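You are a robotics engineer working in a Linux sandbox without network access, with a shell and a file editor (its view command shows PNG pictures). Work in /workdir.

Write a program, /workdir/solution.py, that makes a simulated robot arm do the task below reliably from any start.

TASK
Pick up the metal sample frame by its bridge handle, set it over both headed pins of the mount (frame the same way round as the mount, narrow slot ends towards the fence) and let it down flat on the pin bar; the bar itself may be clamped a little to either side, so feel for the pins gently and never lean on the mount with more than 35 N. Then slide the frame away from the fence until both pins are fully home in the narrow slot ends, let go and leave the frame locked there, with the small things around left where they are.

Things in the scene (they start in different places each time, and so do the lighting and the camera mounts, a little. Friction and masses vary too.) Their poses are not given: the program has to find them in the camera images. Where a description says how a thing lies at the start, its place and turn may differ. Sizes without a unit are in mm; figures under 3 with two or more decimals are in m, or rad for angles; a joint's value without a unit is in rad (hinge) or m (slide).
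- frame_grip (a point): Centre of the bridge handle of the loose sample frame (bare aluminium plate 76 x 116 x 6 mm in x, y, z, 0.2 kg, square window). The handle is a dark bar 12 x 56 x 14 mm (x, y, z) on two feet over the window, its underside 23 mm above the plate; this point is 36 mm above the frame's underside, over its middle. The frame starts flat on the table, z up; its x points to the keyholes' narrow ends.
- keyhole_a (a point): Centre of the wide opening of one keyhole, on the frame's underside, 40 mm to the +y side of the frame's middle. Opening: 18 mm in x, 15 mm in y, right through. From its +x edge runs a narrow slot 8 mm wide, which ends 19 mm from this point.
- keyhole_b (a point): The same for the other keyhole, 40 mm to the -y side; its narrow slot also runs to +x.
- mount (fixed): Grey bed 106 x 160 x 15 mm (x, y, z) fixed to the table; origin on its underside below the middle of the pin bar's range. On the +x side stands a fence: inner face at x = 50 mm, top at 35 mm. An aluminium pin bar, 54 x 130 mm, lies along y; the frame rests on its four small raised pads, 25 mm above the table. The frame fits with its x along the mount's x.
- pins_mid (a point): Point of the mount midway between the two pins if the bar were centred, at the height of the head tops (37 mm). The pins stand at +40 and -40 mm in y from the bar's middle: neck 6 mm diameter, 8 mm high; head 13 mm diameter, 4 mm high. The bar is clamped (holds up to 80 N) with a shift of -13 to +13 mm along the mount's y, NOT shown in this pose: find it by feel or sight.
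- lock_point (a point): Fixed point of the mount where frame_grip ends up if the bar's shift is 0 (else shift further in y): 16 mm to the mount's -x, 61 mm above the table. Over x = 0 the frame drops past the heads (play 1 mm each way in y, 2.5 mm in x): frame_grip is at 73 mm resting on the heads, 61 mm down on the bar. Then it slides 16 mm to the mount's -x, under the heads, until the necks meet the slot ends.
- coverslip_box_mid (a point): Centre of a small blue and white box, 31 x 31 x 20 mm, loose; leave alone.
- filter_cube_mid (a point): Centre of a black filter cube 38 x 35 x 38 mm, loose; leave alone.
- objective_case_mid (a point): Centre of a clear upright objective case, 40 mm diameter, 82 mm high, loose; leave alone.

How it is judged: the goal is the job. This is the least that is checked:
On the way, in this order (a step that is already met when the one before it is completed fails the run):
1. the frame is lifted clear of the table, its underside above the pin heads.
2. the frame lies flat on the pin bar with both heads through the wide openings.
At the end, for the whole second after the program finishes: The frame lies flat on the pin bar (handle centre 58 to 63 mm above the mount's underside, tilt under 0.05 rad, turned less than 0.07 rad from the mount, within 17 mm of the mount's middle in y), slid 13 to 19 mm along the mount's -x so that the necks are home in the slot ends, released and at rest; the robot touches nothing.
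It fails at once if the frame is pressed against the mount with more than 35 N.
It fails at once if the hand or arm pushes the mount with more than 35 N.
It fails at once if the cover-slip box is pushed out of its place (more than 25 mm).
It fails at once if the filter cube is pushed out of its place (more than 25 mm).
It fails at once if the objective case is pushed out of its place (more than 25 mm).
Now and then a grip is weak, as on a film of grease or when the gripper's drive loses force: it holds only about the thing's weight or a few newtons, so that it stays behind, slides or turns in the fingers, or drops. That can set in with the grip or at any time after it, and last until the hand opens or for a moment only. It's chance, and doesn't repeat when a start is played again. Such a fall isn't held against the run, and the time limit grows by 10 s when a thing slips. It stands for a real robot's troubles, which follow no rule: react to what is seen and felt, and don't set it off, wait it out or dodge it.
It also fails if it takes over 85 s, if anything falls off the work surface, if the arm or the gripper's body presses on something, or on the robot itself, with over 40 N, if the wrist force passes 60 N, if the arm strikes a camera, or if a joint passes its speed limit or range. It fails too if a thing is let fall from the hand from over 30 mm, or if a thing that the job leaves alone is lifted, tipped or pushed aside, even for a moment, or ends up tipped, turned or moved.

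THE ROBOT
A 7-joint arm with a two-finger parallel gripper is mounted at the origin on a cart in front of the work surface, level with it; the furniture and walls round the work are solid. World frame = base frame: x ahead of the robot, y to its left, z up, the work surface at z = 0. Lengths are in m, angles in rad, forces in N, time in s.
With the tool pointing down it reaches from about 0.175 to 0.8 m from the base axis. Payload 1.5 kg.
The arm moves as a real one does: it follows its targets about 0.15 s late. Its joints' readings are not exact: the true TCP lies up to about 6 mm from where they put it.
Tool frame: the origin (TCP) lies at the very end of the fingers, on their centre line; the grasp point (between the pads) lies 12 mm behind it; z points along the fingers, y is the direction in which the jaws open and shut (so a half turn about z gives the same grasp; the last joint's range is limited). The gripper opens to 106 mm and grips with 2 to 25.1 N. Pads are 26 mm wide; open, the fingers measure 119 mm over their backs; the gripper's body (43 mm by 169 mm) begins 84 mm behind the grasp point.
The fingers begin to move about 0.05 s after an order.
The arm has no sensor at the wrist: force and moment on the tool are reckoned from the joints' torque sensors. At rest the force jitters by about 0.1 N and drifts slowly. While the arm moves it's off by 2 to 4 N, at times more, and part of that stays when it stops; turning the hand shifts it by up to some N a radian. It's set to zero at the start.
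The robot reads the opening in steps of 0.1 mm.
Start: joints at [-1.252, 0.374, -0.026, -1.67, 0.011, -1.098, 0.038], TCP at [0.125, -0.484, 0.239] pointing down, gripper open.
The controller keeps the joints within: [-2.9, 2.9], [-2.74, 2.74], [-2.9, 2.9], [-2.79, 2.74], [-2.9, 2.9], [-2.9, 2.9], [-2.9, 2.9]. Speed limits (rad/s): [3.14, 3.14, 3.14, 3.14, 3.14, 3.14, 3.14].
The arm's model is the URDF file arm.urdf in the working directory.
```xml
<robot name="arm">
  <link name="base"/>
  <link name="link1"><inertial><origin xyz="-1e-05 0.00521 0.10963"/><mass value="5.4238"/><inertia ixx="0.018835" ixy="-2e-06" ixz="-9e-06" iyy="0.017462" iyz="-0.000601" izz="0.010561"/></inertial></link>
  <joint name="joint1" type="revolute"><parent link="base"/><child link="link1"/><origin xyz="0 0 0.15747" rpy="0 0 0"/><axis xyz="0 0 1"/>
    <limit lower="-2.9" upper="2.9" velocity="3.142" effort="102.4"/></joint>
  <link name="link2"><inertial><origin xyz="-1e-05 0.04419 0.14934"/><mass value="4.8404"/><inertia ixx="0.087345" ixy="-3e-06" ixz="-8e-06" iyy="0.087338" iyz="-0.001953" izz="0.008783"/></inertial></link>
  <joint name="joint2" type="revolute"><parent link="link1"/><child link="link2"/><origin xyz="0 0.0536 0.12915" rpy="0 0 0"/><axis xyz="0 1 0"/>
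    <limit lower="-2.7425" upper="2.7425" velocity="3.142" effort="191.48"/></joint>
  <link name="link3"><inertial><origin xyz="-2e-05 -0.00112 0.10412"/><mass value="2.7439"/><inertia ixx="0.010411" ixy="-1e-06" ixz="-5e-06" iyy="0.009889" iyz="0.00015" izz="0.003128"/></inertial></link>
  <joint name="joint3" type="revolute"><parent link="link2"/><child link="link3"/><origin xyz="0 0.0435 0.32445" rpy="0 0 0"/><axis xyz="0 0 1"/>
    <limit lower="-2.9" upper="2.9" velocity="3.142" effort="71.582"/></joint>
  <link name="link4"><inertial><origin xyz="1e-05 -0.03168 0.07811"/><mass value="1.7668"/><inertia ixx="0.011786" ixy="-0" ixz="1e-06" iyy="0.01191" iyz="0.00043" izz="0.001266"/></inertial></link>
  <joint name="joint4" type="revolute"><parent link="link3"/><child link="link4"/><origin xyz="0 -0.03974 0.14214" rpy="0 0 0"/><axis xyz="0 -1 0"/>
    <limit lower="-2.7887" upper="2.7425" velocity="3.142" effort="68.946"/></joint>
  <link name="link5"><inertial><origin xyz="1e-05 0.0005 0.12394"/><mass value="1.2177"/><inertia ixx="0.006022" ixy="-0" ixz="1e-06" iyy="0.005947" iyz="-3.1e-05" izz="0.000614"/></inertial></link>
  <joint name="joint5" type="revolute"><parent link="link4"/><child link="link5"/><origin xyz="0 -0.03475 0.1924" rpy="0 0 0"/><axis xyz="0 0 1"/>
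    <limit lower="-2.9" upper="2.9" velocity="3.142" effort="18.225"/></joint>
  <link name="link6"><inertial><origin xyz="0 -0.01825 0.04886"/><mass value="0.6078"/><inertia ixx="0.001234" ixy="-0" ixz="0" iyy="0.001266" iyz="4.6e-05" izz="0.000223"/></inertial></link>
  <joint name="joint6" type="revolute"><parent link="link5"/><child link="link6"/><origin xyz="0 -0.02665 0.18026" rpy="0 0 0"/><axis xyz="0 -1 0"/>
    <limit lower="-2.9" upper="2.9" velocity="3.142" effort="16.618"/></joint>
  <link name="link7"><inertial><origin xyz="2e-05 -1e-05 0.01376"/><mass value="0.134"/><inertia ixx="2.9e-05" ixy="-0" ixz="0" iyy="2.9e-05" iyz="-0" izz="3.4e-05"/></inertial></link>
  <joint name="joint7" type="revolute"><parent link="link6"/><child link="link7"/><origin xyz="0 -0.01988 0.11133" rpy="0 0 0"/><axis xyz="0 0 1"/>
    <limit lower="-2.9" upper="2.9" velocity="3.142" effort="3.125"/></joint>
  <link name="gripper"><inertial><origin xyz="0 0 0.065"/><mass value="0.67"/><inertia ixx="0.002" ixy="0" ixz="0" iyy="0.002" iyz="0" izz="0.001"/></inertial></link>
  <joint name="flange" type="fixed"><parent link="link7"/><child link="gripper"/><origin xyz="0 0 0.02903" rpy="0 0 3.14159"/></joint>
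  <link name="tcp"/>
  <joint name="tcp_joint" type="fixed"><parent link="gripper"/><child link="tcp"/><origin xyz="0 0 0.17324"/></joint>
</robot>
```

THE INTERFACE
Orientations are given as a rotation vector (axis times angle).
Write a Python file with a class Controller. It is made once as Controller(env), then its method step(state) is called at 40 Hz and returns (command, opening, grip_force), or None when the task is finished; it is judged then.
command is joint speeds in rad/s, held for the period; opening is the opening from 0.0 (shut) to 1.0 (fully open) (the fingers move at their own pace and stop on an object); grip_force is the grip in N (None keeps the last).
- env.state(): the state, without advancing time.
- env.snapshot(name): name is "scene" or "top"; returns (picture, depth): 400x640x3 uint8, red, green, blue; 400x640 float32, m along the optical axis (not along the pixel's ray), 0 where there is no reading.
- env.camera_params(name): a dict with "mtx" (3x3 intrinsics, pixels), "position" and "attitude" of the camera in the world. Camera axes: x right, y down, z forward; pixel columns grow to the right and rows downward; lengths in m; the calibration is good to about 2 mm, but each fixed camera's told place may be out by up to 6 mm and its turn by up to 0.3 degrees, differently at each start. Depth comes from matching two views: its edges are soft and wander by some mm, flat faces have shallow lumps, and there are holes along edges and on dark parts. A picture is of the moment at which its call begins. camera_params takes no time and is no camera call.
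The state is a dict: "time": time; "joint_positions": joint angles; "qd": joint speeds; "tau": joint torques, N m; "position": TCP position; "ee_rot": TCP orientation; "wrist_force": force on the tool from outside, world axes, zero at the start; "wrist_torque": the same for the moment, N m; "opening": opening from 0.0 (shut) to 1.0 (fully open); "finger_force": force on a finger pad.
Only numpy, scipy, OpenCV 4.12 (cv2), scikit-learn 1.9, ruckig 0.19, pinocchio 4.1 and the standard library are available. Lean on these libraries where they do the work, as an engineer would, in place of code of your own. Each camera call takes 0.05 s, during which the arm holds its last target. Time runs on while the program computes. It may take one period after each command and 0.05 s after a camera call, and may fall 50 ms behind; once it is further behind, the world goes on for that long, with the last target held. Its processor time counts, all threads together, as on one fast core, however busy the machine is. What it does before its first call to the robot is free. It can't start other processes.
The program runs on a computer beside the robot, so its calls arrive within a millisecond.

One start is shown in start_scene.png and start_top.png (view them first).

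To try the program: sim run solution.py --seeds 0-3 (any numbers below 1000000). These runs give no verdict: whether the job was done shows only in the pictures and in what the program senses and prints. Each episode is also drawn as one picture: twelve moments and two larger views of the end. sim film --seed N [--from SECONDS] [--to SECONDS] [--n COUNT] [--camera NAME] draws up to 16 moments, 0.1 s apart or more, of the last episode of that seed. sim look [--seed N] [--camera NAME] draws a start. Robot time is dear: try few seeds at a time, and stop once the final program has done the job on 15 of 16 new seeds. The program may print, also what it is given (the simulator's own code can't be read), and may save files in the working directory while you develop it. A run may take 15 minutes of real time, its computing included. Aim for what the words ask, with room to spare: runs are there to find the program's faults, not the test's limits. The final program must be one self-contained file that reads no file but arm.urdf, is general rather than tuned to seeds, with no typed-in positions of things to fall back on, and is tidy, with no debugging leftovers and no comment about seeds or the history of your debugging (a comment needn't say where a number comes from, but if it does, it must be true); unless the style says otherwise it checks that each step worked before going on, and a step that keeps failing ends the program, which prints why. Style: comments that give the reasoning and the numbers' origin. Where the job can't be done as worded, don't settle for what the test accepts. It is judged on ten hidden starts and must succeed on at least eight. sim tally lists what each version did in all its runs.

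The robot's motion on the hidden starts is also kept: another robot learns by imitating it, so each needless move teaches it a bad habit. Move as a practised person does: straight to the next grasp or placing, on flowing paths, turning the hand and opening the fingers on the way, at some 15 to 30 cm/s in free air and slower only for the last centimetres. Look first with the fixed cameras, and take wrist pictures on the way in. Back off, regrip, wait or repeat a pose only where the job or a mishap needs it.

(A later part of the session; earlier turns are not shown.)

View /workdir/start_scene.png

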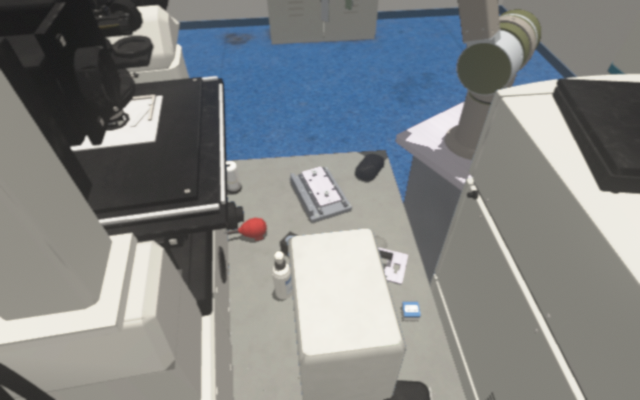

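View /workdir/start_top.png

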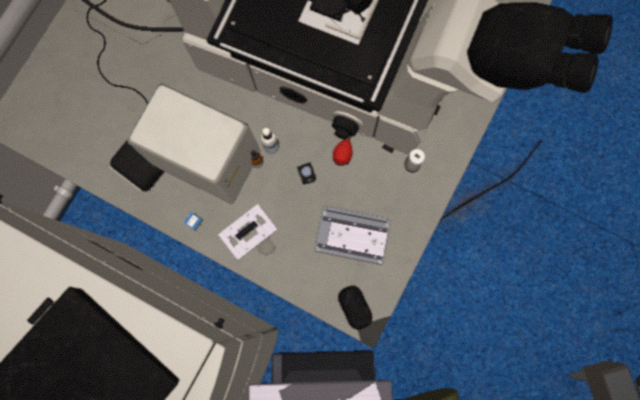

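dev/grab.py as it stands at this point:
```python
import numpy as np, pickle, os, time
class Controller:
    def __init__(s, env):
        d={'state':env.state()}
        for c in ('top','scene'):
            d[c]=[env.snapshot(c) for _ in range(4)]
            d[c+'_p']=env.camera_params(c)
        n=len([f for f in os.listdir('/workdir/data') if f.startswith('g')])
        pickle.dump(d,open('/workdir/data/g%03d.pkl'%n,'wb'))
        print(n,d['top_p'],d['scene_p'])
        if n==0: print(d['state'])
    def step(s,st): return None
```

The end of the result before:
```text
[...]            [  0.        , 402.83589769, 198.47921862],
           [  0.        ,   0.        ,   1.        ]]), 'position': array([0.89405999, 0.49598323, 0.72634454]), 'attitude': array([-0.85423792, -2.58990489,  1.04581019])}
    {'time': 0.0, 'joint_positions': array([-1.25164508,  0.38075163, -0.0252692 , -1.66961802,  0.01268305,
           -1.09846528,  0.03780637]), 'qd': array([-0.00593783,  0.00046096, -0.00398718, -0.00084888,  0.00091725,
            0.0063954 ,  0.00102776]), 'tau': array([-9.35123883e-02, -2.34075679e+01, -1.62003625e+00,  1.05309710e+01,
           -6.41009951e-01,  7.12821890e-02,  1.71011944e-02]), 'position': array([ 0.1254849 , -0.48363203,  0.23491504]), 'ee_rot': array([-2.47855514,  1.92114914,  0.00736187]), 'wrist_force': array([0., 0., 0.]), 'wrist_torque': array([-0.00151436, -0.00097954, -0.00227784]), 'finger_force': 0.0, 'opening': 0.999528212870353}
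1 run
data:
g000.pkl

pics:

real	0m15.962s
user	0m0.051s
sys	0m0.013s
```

```bash
cd /workdir; time sim run dev/grab.py --seeds 1-15 | grep -A4 printed | grep -o "position.*" ; ls data pics
cat > dev/v.py <<'E'
import pickle,glob,cv2,numpy as np
fs=sorted(glob.glob('data/g*.pkl'))
for c in('top','scene'):
    ims=[pickle.load(open(f,'rb'))[c][0][0][...,::-1] for f in fs]
    cv2.imwrite(f'pics/all_{c}.png',np.vstack([np.hstack(ims[i:i+3]) for i in range(0,12,3)]))
E
python dev/v.py
```

View /workdir/pics/all_top.png

View /workdir/pics/all_scene.png

```text
position': array([3.25795855e-01, 1.28371752e-03, 1.35619764e+00]), 'attitude': array([-2.12325816,  2.16357132, -0.17131051])} {'mtx': array([[402.83589769,   0.        , 318.82930681],
position': array([ 0.31206778, -0.00624085,  1.38506661]), 'attitude': array([-2.09606411,  2.15933327, -0.18007496])} {'mtx': array([[402.83589769,   0.        , 318.82930681],
position': array([ 0.32731809, -0.00666697,  1.37998352]), 'attitude': array([-2.12192367,  2.1491267 , -0.16870488])} {'mtx': array([[402.83589769,   0.        , 318.82930681],
position': array([ 3.27985929e-01, -5.09556759e-04,  1.35279538e+00]), 'attitude': array([-2.09501146,  2.16366328, -0.19958515])} {'mtx': array([[402.83589769,   0.        , 318.82930681],
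position': array([ 3.02405052e-01, -3.25028124e-04,  1.38280358e+00]), 'attitude': array([-2.104042  ,  2.14562868, -0.20093636])} {'mtx': array([[402.83589769,   0.        , 318.82930681],
position': array([ 0.31018511, -0.01904868,  1.38370172]), 'attitude': array([-2.15593573,  2.1057726 , -0.17904789])} {'mtx': array([[402.83589769,   0.        , 318.82930681],
position': array([0.32711583, 0.01020934, 1.35291881]), 'attitude': array([-2.13404825,  2.16318997, -0.20278182])} {'mtx': array([[402.83589769,   0.        , 318.82930681],
position': array([0.30127671, 0.00612828, 1.37465973]), 'attitude': array([-2.09745773,  2.15632854, -0.21560582])} {'mtx': array([[402.83589769,   0.        , 318.82930681],
position': array([ 0.30000642, -0.00511498,  1.38004969]), 'attitude': array([-2.12579729,  2.10680459, -0.1878252 ])} {'mtx': array([[402.83589769,   0.        , 318.82930681],
position': array([ 0.31501685, -0.0040482 ,  1.38656293]), 'attitude': array([-2.10654459,  2.16696752, -0.19684914])} {'mtx': array([[402.83589769,   0.        , 318.82930681],
position': array([ 0.30332304, -0.00180288,  1.35412853]), 'attitude': array([-2.12897245,  2.10779692, -0.20823601])} {'mtx': array([[402.83589769,   0.        , 318.82930681],
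position': array([ 0.3069949 , -0.00806631,  1.38574961]), 'attitude': array([-2.15352464,  2.10165118, -0.19634418])} {'mtx': array([[402.83589769,   0.        , 318.82930681],
position': array([ 0.32616378, -0.0143596 ,  1.36276772]), 'attitude': array([-2.10937063,  2.1526022 , -0.15310865])} {'mtx': array([[402.83589769,   0.        , 318.82930681],
position': array([ 0.30215094, -0.00455409,  1.35417996]), 'attitude': array([-2.08983346,  2.13744809, -0.20180862])} {'mtx': array([[402.83589769,   0.        , 318.82930681],
position': array([ 0.30591352, -0.01591314,  1.35338893]), 'attitude': array([-2.11000296,  2.12450957, -0.17846477])} {'mtx': array([[402.83589769,   0.        , 318.82930681],
data:
g000.pkl
g001.pkl
g002.pkl
g003.pkl
g004.pkl
g005.pkl
g006.pkl
g007.pkl
g008.pkl
g009.pkl
g010.pkl
g011.pkl
g012.pkl
g013.pkl
g014.pkl
g015.pkl

pics:

real	1m3.642s
user	0m0.051s
sys	0m0.032s
```

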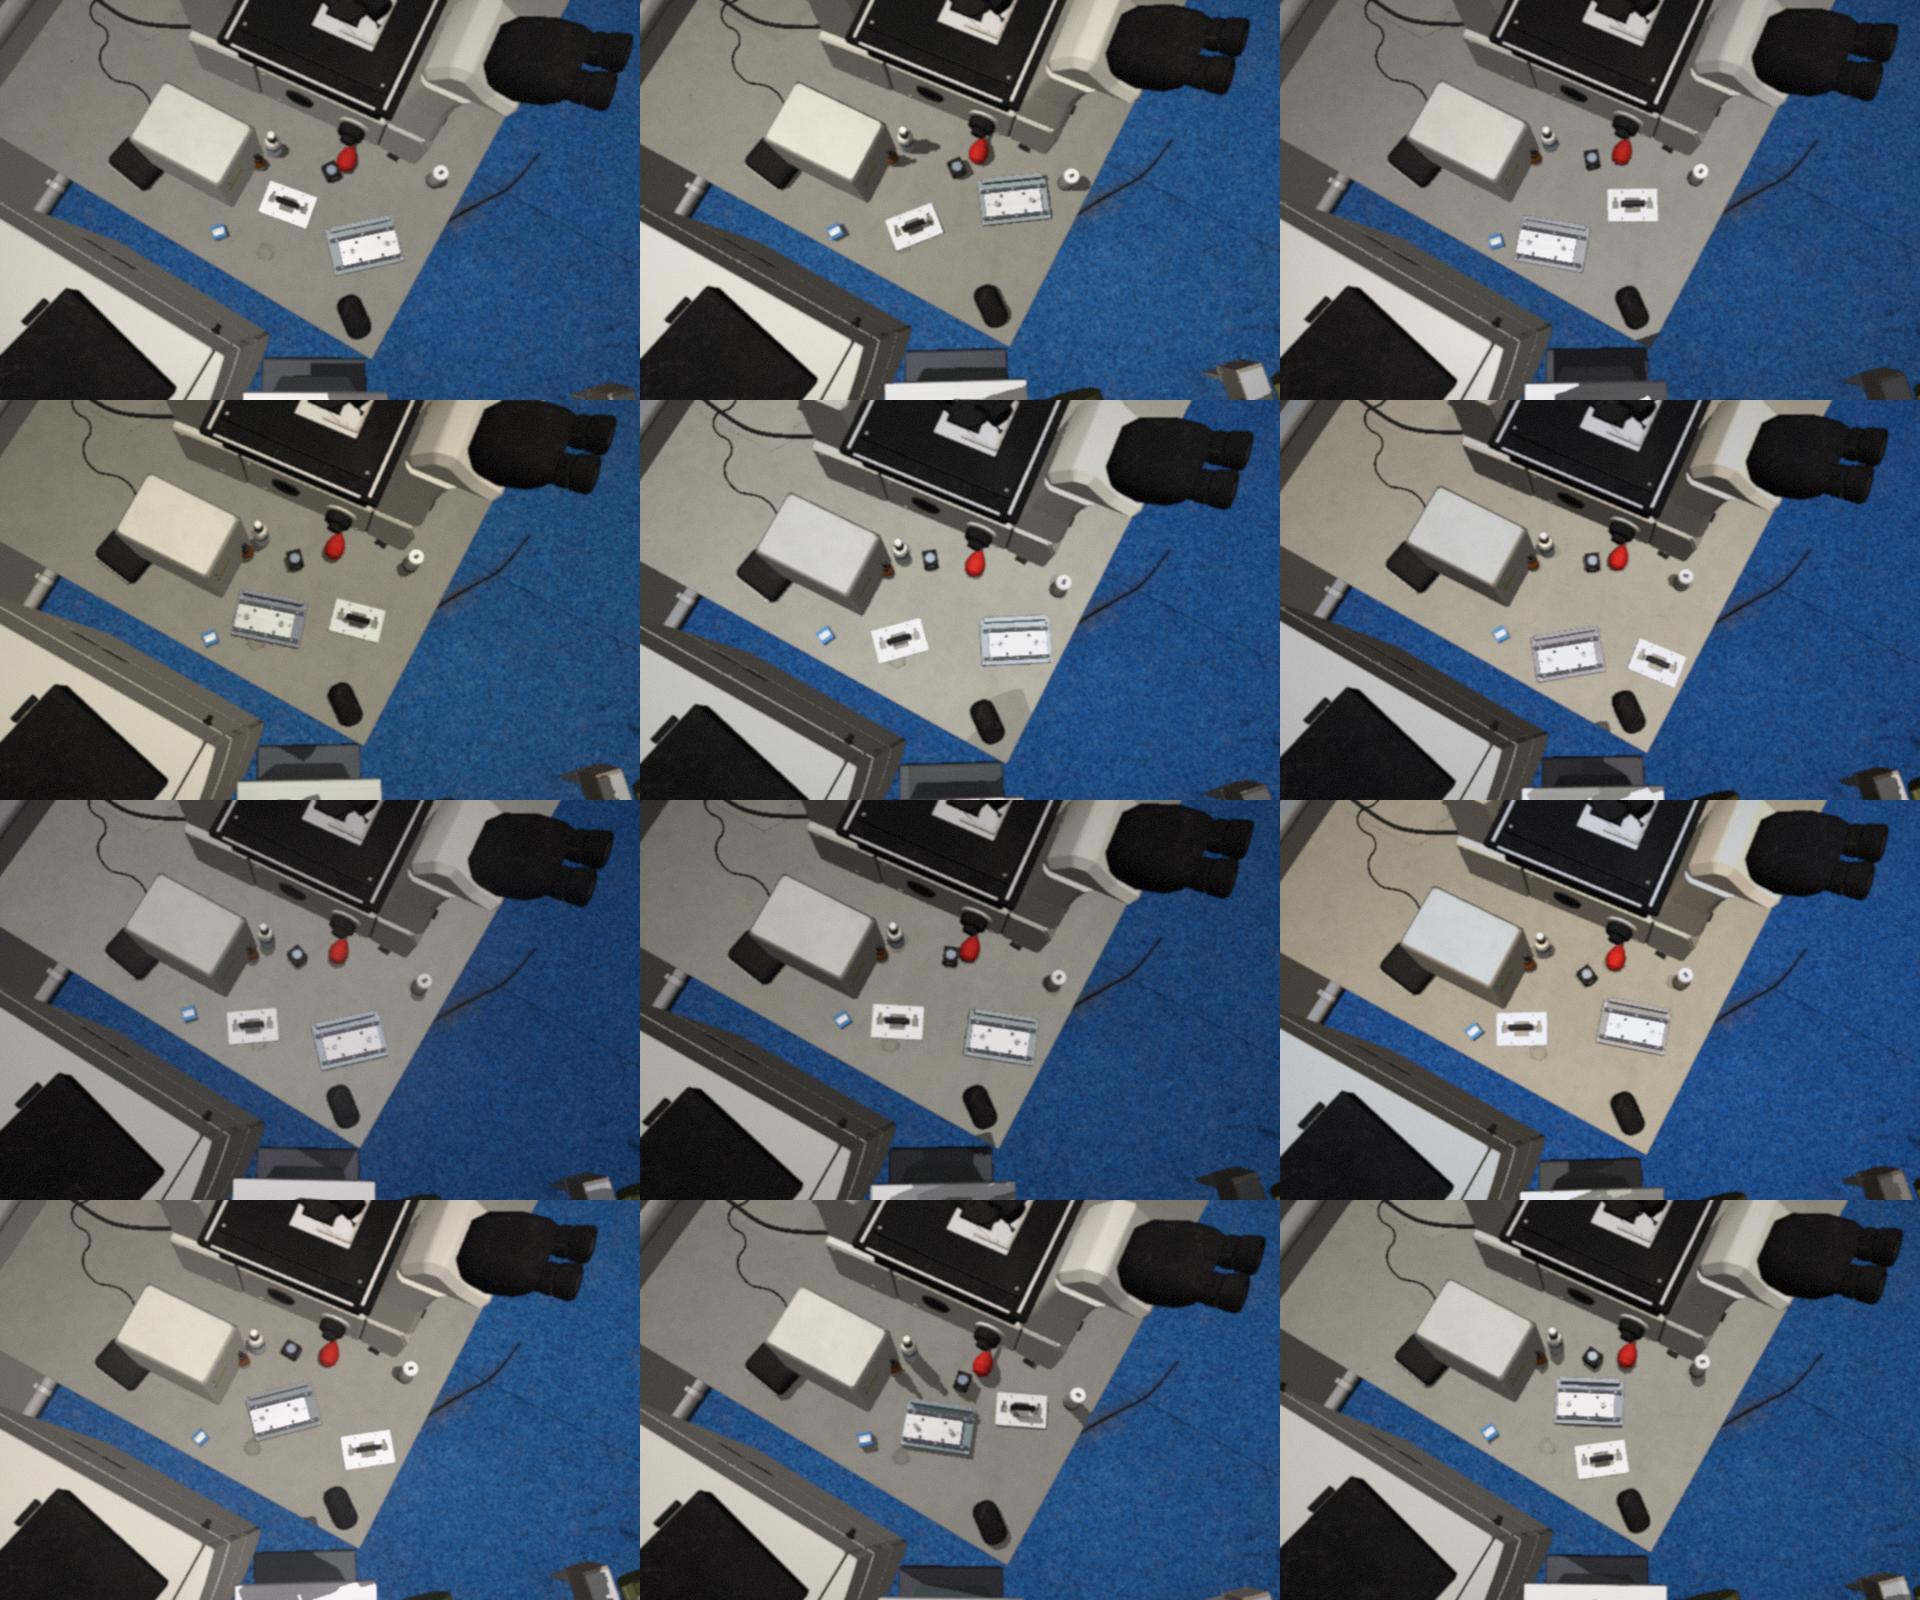

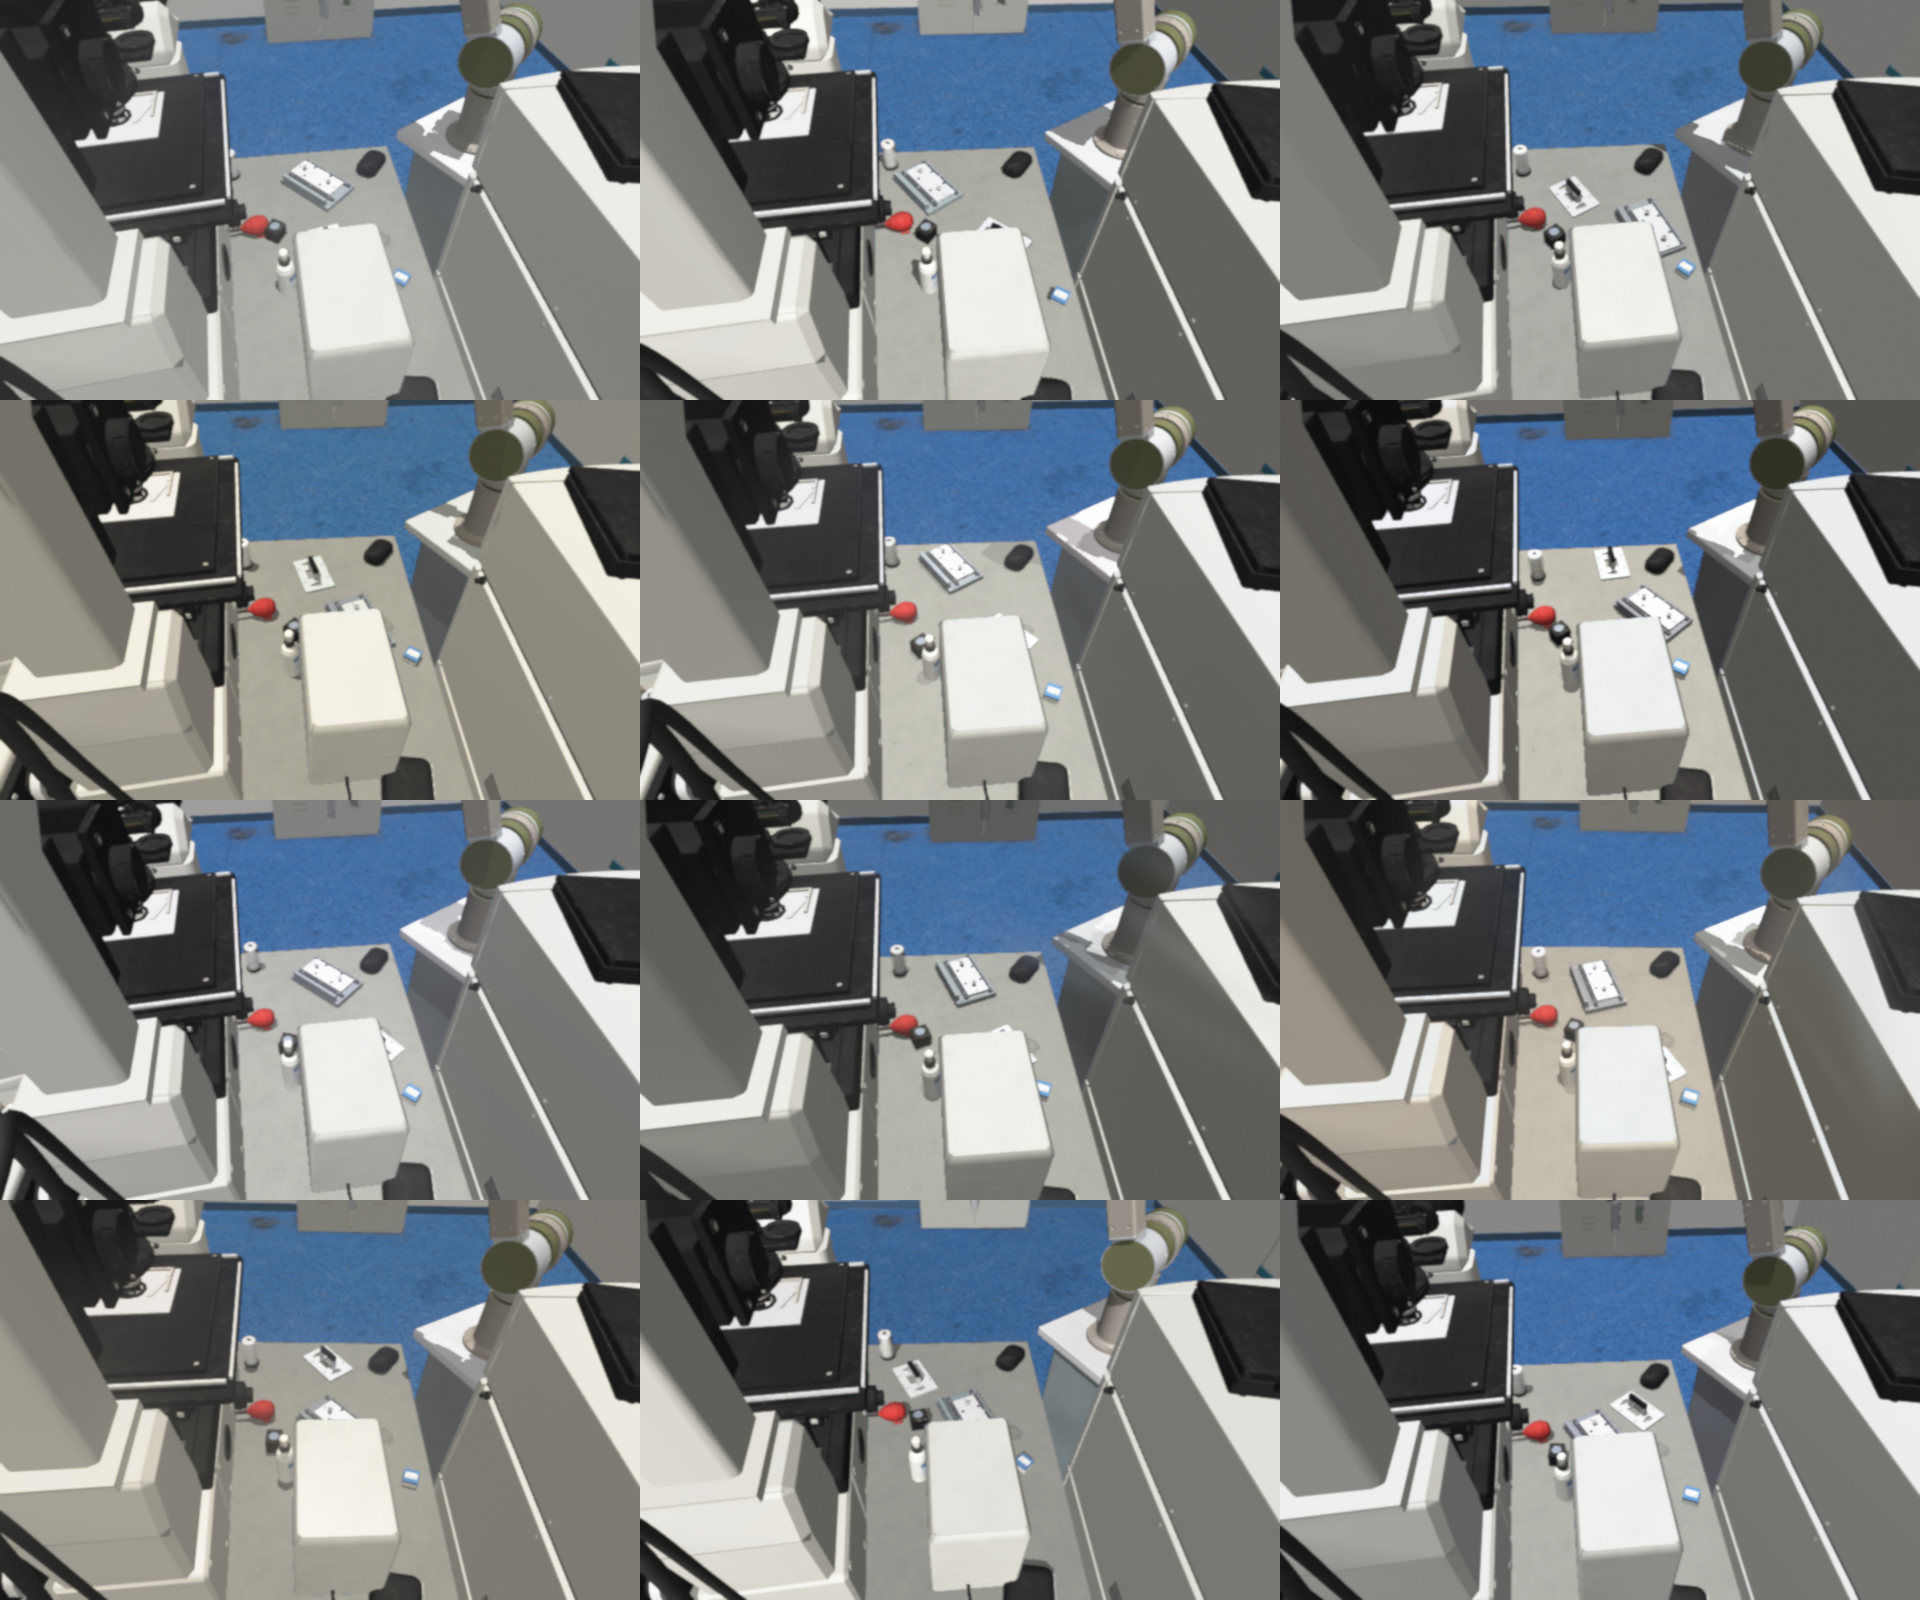

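```bash
cd /workdir; cat > dev/u.py <<'E'
import pickle,glob,cv2,numpy as np
from scipy.spatial.transform import Rotation as Rot
def load(i): return pickle.load(open('/workdir/data/g%03d.pkl'%i,'rb'))
def proj(p,X):
    R=Rot.from_rotvec(p['attitude']).as_matrix(); c=(X-p['position'])@R; u=c@p['mtx'].T
    return u[...,:2]/u[...,2:]
def cloud(p,d):
    R=Rot.from_rotvec(p['attitude']).as_matrix();v,u=np.indices(d.shape)
    r=np.stack([u,v,np.ones_like(u)],-1)@np.linalg.inv(p['mtx']).T
    return (r*d[...,None])@R.T+p['position']
def ortho(p,im,x0,x1,y0,y1,z,res):
    X,Y=np.meshgrid(np.arange(x1,x0,-res),np.arange(y1,y0,-res),indexing='ij')
    uv=proj(p,np.stack([X,Y,0*X+z],-1)).astype('f4')
    return cv2.remap(im,uv[...,0],uv[...,1],cv2.INTER_CUBIC)
E
cat > dev/v.py <<'E'
from u import *
d=load(0);p=d['top_p']
im=np.mean([s[0] for s in d['top']],0).astype('f4')
print('noise',np.std([s[0].astype(float) for s in d['top']],0,ddof=1)[200:280,250:400].mean(), np.std([s[1] for s in d['top']],0,ddof=1)[200:280,250:400].mean())
o=ortho(p,im,.2,.6,-.28,.28,.015,.0004)
cv2.imwrite('pics/o.png',o[...,::-1])
Z=cloud(p,d['top'][0][1])[...,2];Z[d['top'][0][1]==0]=-1
z=cv2.applyColorMap(np.clip((Z+.02)/.1*255,0,255).astype('u1'),cv2.COLORMAP_JET)
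cv2.imwrite('pics/z.png',cv2.resize(z[120:360,180:480],None,fx=4,fy=4,interpolation=0))
# height map
H=np.full((200,200),-1.)
for c in('top','scene'):
    P=cloud(d[c+'_p'],d[c][0][1])[d[c][0][1]>0]
    i=((1.2-P[:,0])/.008).astype(int);j=((.8-P[:,1])/.008).astype(int);m=(i>=0)&(i<200)&(j>=0)&(j<200)
    np.maximum.at(H,(i[m],j[m]),P[m,2])
h=cv2.resize(cv2.applyColorMap(np.clip((H+.1)/.8*255,0,255).astype('u1'),cv2.COLORMAP_TURBO),None,fx=5,fy=5,interpolation=0)
for k in range(0,200,12):
  pass
for x in np.arange(-.4,1.2,.1):
    cv2.putText(h,'%.1f'%x,(0,int((1.2-x)/.0016)),0,.4,(255,255,255));cv2.line(h,(30,int((1.2-x)/.0016)),(1000,int((1.2-x)/.0016)),(90,90,90))
for y in np.arange(-.8,.8,.1):
    cv2.putText(h,'%.1f'%y,(int((.8-y)/.0016),10),0,.4,(255,255,255));cv2.line(h,(int((.8-y)/.0016),12),(int((.8-y)/.0016),1000),(90,90,90))
for i in range(6,200,12):
  for j in range(6,200,12):
    if H[i,j]>.05: cv2.putText(h,'%d'%(H[i,j]*100),(j*5,i*5),0,.4,(0,0,0))
cv2.imwrite('pics/h.png',h)
E
PYTHONPATH=dev python dev/v.py; sim look --seed 0 --camera foo
```

View /workdir/pics/o.png

View /workdir/pics/z.png

View /workdir/pics/h.png

```text
Traceback (most recent call last):
  File "/workdir/dev/v.py", line 1, in <module>
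    from u import *
  File "/workdir/dev/u.py", line 1, in <module>
    import pickle,glob,cv2,numpy as np
ModuleNotFoundError: No module named 'cv2'
refused: cameras: scene, top
```

```text
The path /workdir/pics/o.png does not exist. Please provide a valid path.
```

```text
The path /workdir/pics/z.png does not exist. Please provide a valid path.
```

```text
The path /workdir/pics/h.png does not exist. Please provide a valid path.
```

```bash
cd /workdir; echo $PYTHONPATH; python dev/v.py
```

View /workdir/pics/o.png

View /workdir/pics/z.png

View /workdir/pics/h.png

```text
noise 1.9257689349273612 0.018170899
[ WARN:0@0.848] global loadsave.cpp:1063 imwrite_ Unsupported depth image for selected encoder is fallbacked to CV_8U.
```

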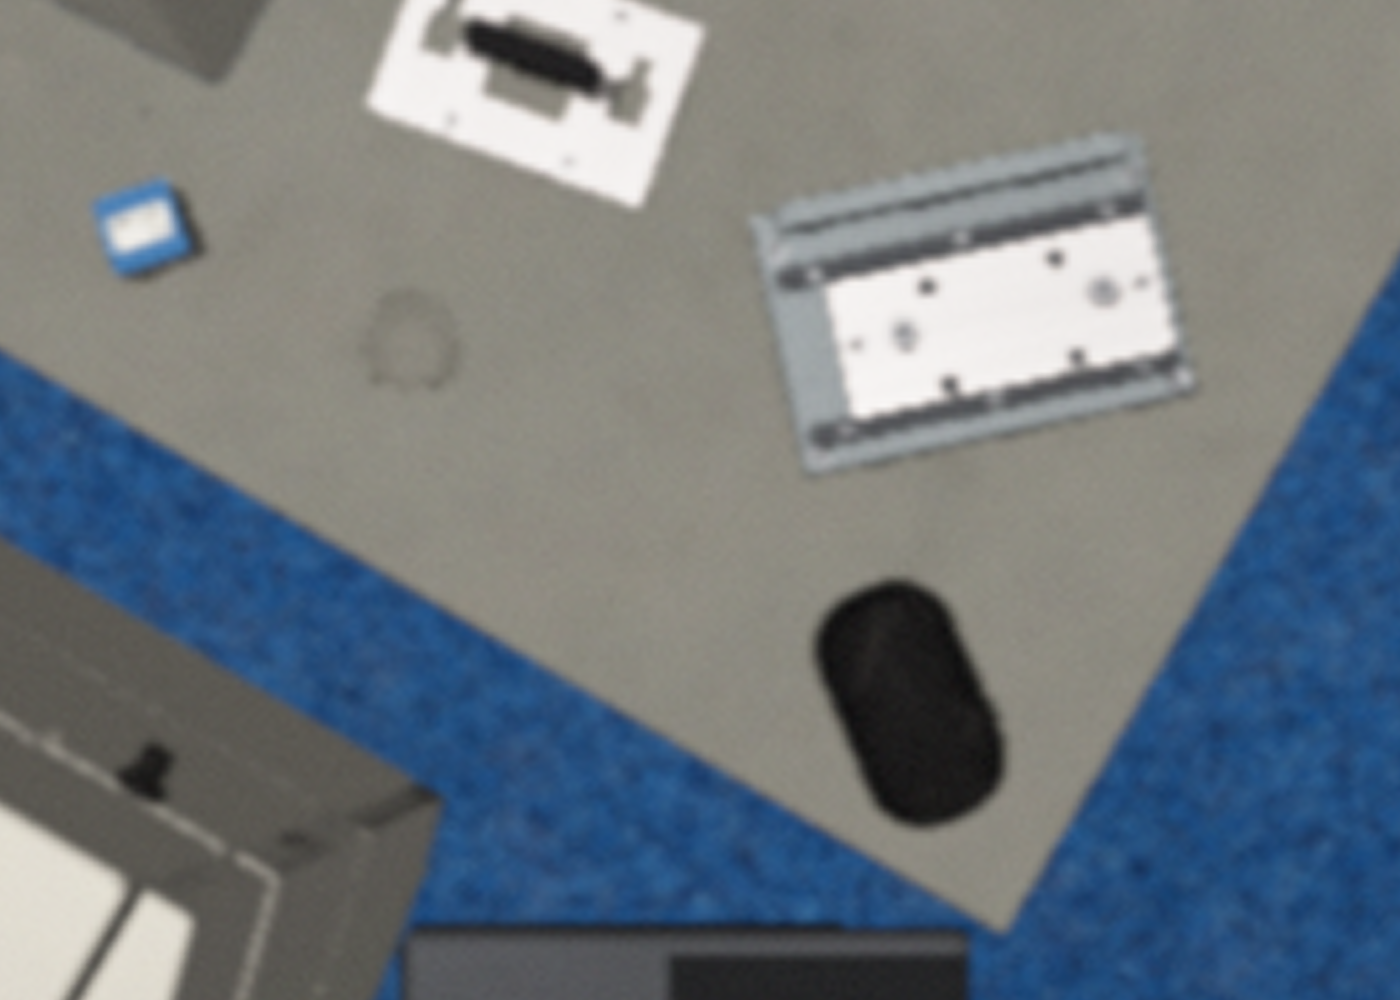

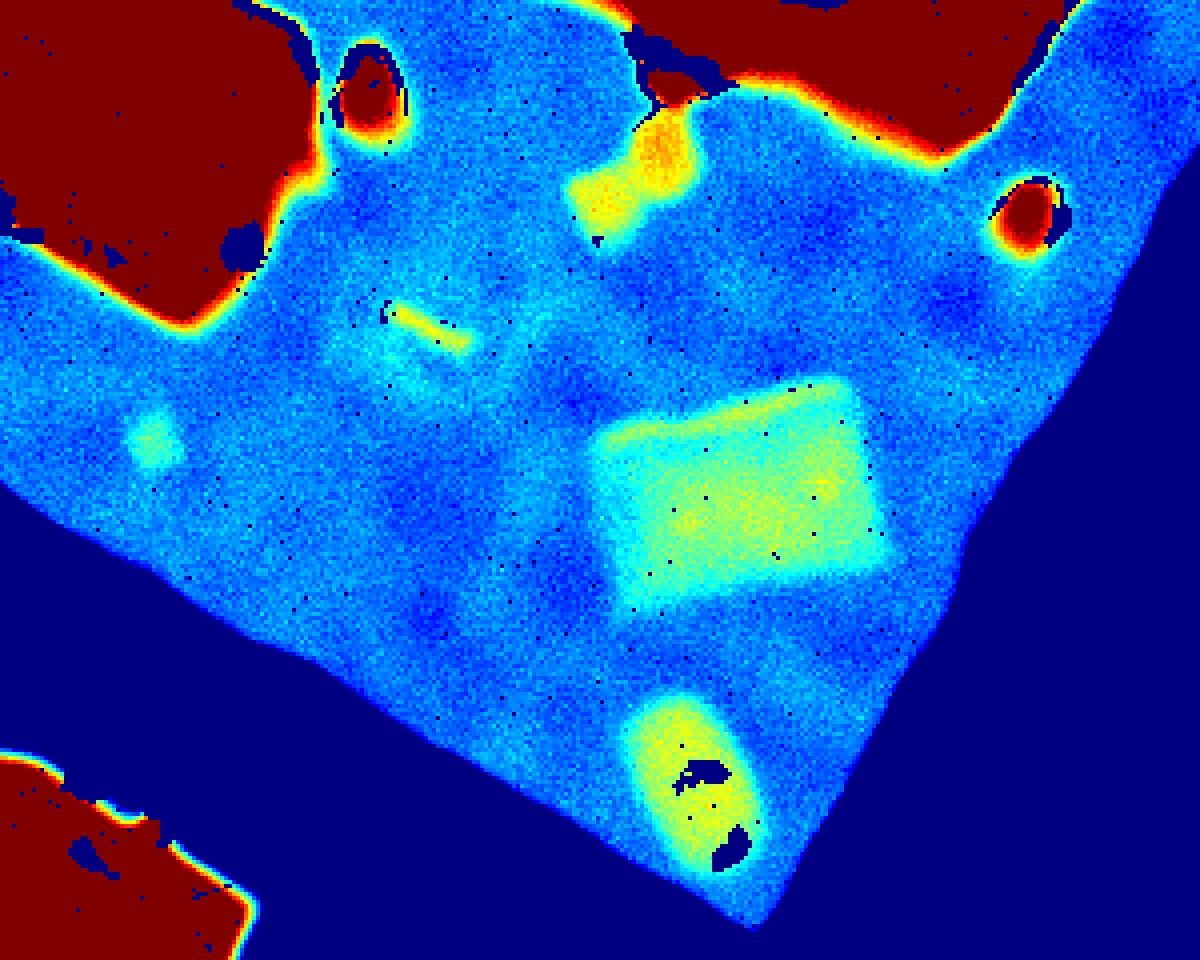

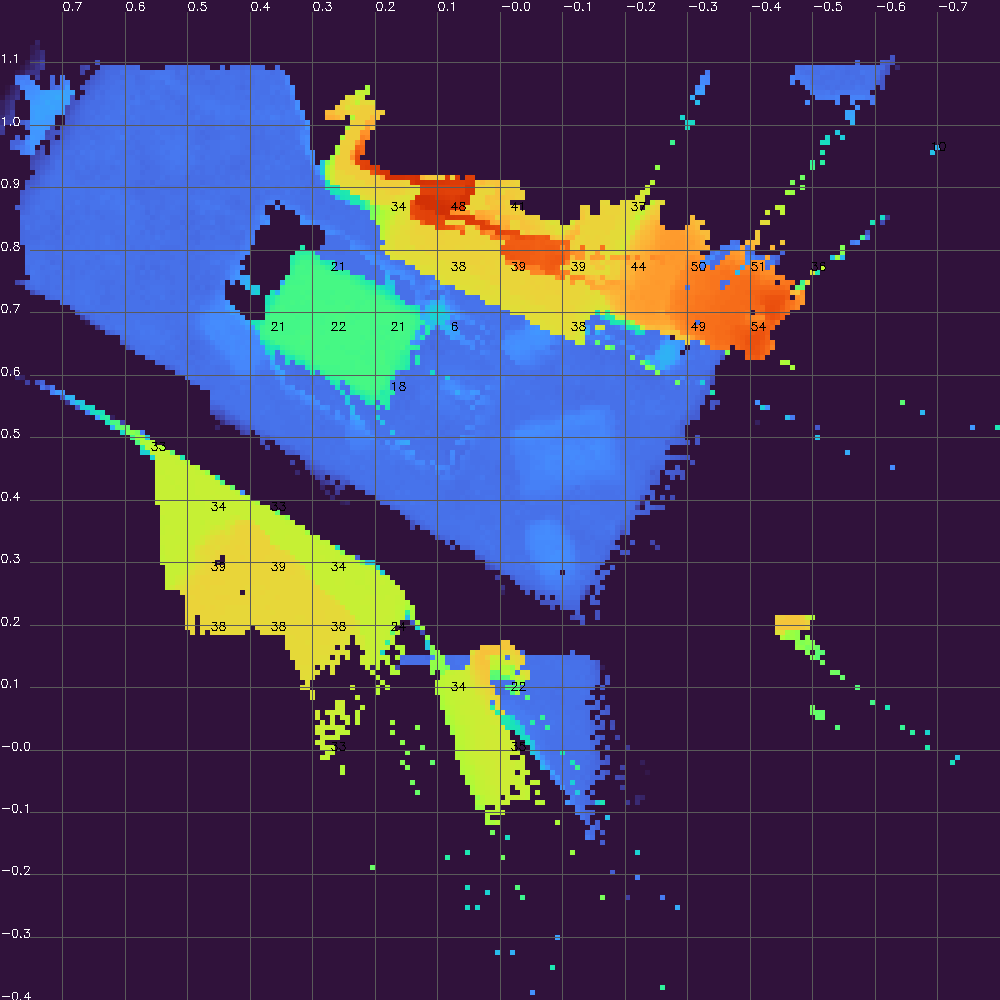

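```bash
cd /workdir; cat > dev/v.py <<'E'
from u import *
F=[];M=[]
def crop(p,im,c,a,z,res=.00025,n=(520,760)):
    X,Y=np.meshgrid((n[0]/2-.5-np.arange(n[0]))*res,(n[1]/2-.5-np.arange(n[1]))*res,indexing='ij')
    P=np.stack([c[0]+np.cos(a)*X-np.sin(a)*Y,c[1]+np.sin(a)*X+np.cos(a)*Y,0*X+z],-1)
    uv=proj(p,P).astype('f4');return cv2.remap(im,uv[...,0],uv[...,1],cv2.INTER_CUBIC)
for i in range(16):
    d=load(i);p=d['top_p'];im=np.mean([s[0] for s in d['top']],0).astype('f4')
    Z=cloud(p,d['top'][0][1])[...,2]
    tz=np.median(Z[150:300,200:420][np.abs(Z[150:300,200:420])<.02])
    out=[]
    for z,size,L in((.006,(76,116),F),(.024,(54,130),M)):
        o=ortho(p,im,.3,.7,-.3,.3,z,.001).mean(2)
        t=np.median(o[100:300,150:450]);hi=np.percentile(o[100:300,150:450],96)
        cs,_=cv2.findContours((o>(t+hi)/2).astype('u1'),cv2.RETR_EXTERNAL,cv2.CHAIN_APPROX_NONE)
        r=min([cv2.minAreaRect(c) for c in cs],key=lambda r:np.abs(np.sort(r[1])-size).sum())
        c=(.7-r[0][1]*.001,.3-r[0][0]*.001);a=-np.radians(r[2] if r[1][0]>r[1][1] else r[2]-90)
        L.append(crop(p,im,c,a,z));out+=[*c,a,*sorted(r[1])]
    print(i,np.round(out,3),round(tz,4))
for n,L in(('F',F),('M',M)):
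    S=[cv2.resize(x,None,fx=.5,fy=.5,interpolation=cv2.INTER_AREA) for x in L]
    cv2.imwrite(f'pics/{n}.png',np.vstack([np.hstack(S[i:i+4]) for i in range(0,16,4)])[...,::-1].clip(0,255).astype('u1'))
A=np.hstack([np.mean(F,0),np.mean(M,0)]).clip(0,255).astype('u1')[...,::-1].copy()
for k in range(-6,7):
  for o in (0,760): cv2.line(A,(o,260-k*40),(o+12,260-k*40),(0,0,255))
for k in range(-9,10):
  for o in (0,760): cv2.line(A,(o+380+k*40,0),(o+380+k*40,12),(0,0,255))
cv2.imwrite('pics/A.png',A)
E
python dev/v.py
```

View /workdir/pics/F.png

View /workdir/pics/M.png

View /workdir/pics/A.png

```text
0 [ 5.75000e-01  6.60000e-02 -3.50000e-01  7.80180e+01  1.18329e+02
  4.72000e-01 -1.19000e-01  2.17000e-01  5.46730e+01  1.32863e+02] 0.005
1 [ 5.09000e-01  8.90000e-02  3.41000e-01  7.72490e+01  1.17195e+02
  5.56000e-01 -1.44000e-01  7.60000e-02  5.34380e+01  1.31079e+02] 0.0032
2 [ 5.52000e-01 -9.70000e-02 -0.00000e+00  7.70000e+01  1.16000e+02
  4.57000e-01  1.04000e-01 -1.92000e-01  5.41800e+01  1.31809e+02] -0.0014
3 [ 5.01000e-01 -1.10000e-01 -2.72000e-01  7.62110e+01  1.16811e+02
  5.02000e-01  1.01000e-01 -2.19000e-01  5.30390e+01  1.29724e+02] 0.0036
4 [ 4.98000e-01  1.10000e-01  2.36000e-01  7.65640e+01  1.17682e+02
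  4.80000e-01 -1.60000e-01  1.90000e-02  5.31040e+01  1.36598e+02] -0.0095
5 [ 4.25000e-01 -1.54000e-01 -4.15000e-01  7.71770e+01  1.17271e+02
  4.39000e-01  5.40000e-02  1.45000e-01  5.32080e+01  1.31381e+02] -0.0001
6 [ 4.97000e-01  1.27000e-01  1.13000e-01  7.64360e+01  1.16707e+02
  4.60000e-01 -1.06000e-01  2.45000e-01  5.26300e+01  1.33152e+02] -0.0038
7 [ 5.13000e-01  9.90000e-02 -6.90000e-02  7.64270e+01  1.16885e+02
  4.65000e-01 -1.32000e-01 -1.71000e-01  5.30790e+01  1.31712e+02] -0.0023
8 [ 5.14000e-01  1.52000e-01 -0.00000e+00  7.70000e+01  1.17000e+02
  5.04000e-01 -1.11000e-01 -2.27000e-01  5.31420e+01  1.31768e+02] 0.0063
9 [ 4.48000e-01 -1.50000e-01  1.30000e-01  7.85570e+01  1.18282e+02
  5.32000e-01  5.20000e-02  2.30000e-01  5.41740e+01  1.30951e+02] 0.0003
10 [ 5.63000e-01 -1.60000e-01 -7.00000e-02  7.60480e+01  1.16299e+02
  5.14000e-01  4.40000e-02 -1.39000e-01  5.31590e+01  1.30687e+02] -0.0018
11 [ 4.38000e-01 -9.00000e-03  1.46000e-01  7.69080e+01  1.17937e+02
  5.63000e-01  2.80000e-02 -2.90000e-02  5.34640e+01  1.32432e+02] -0.0059
12 [ 5.31000e-01 -1.62000e-01 -2.53000e-01  7.72160e+01  1.17826e+02
  4.69000e-01  9.20000e-02  1.80000e-01  5.41130e+01  1.35327e+02] -0.0007
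13 [ 5.49000e-01 -7.70000e-02  3.30000e-01  7.69460e+01  1.17649e+02
  4.50000e-01  8.30000e-02  3.90000e-02  5.36950e+01  1.31897e+02] 0.0044
14 [ 4.53000e-01  4.50000e-02 -0.00000e+00  7.80000e+01  1.18000e+02
  5.59000e-01 -1.35000e-01  2.42000e-01  5.41140e+01  1.31985e+02] -0.0034
15 [ 4.72000e-01 -1.44000e-01  1.38000e-01  7.68460e+01  1.17181e+02
  4.39000e-01  4.00000e-02  2.39000e-01  5.23120e+01  1.30335e+02] -0.001
```

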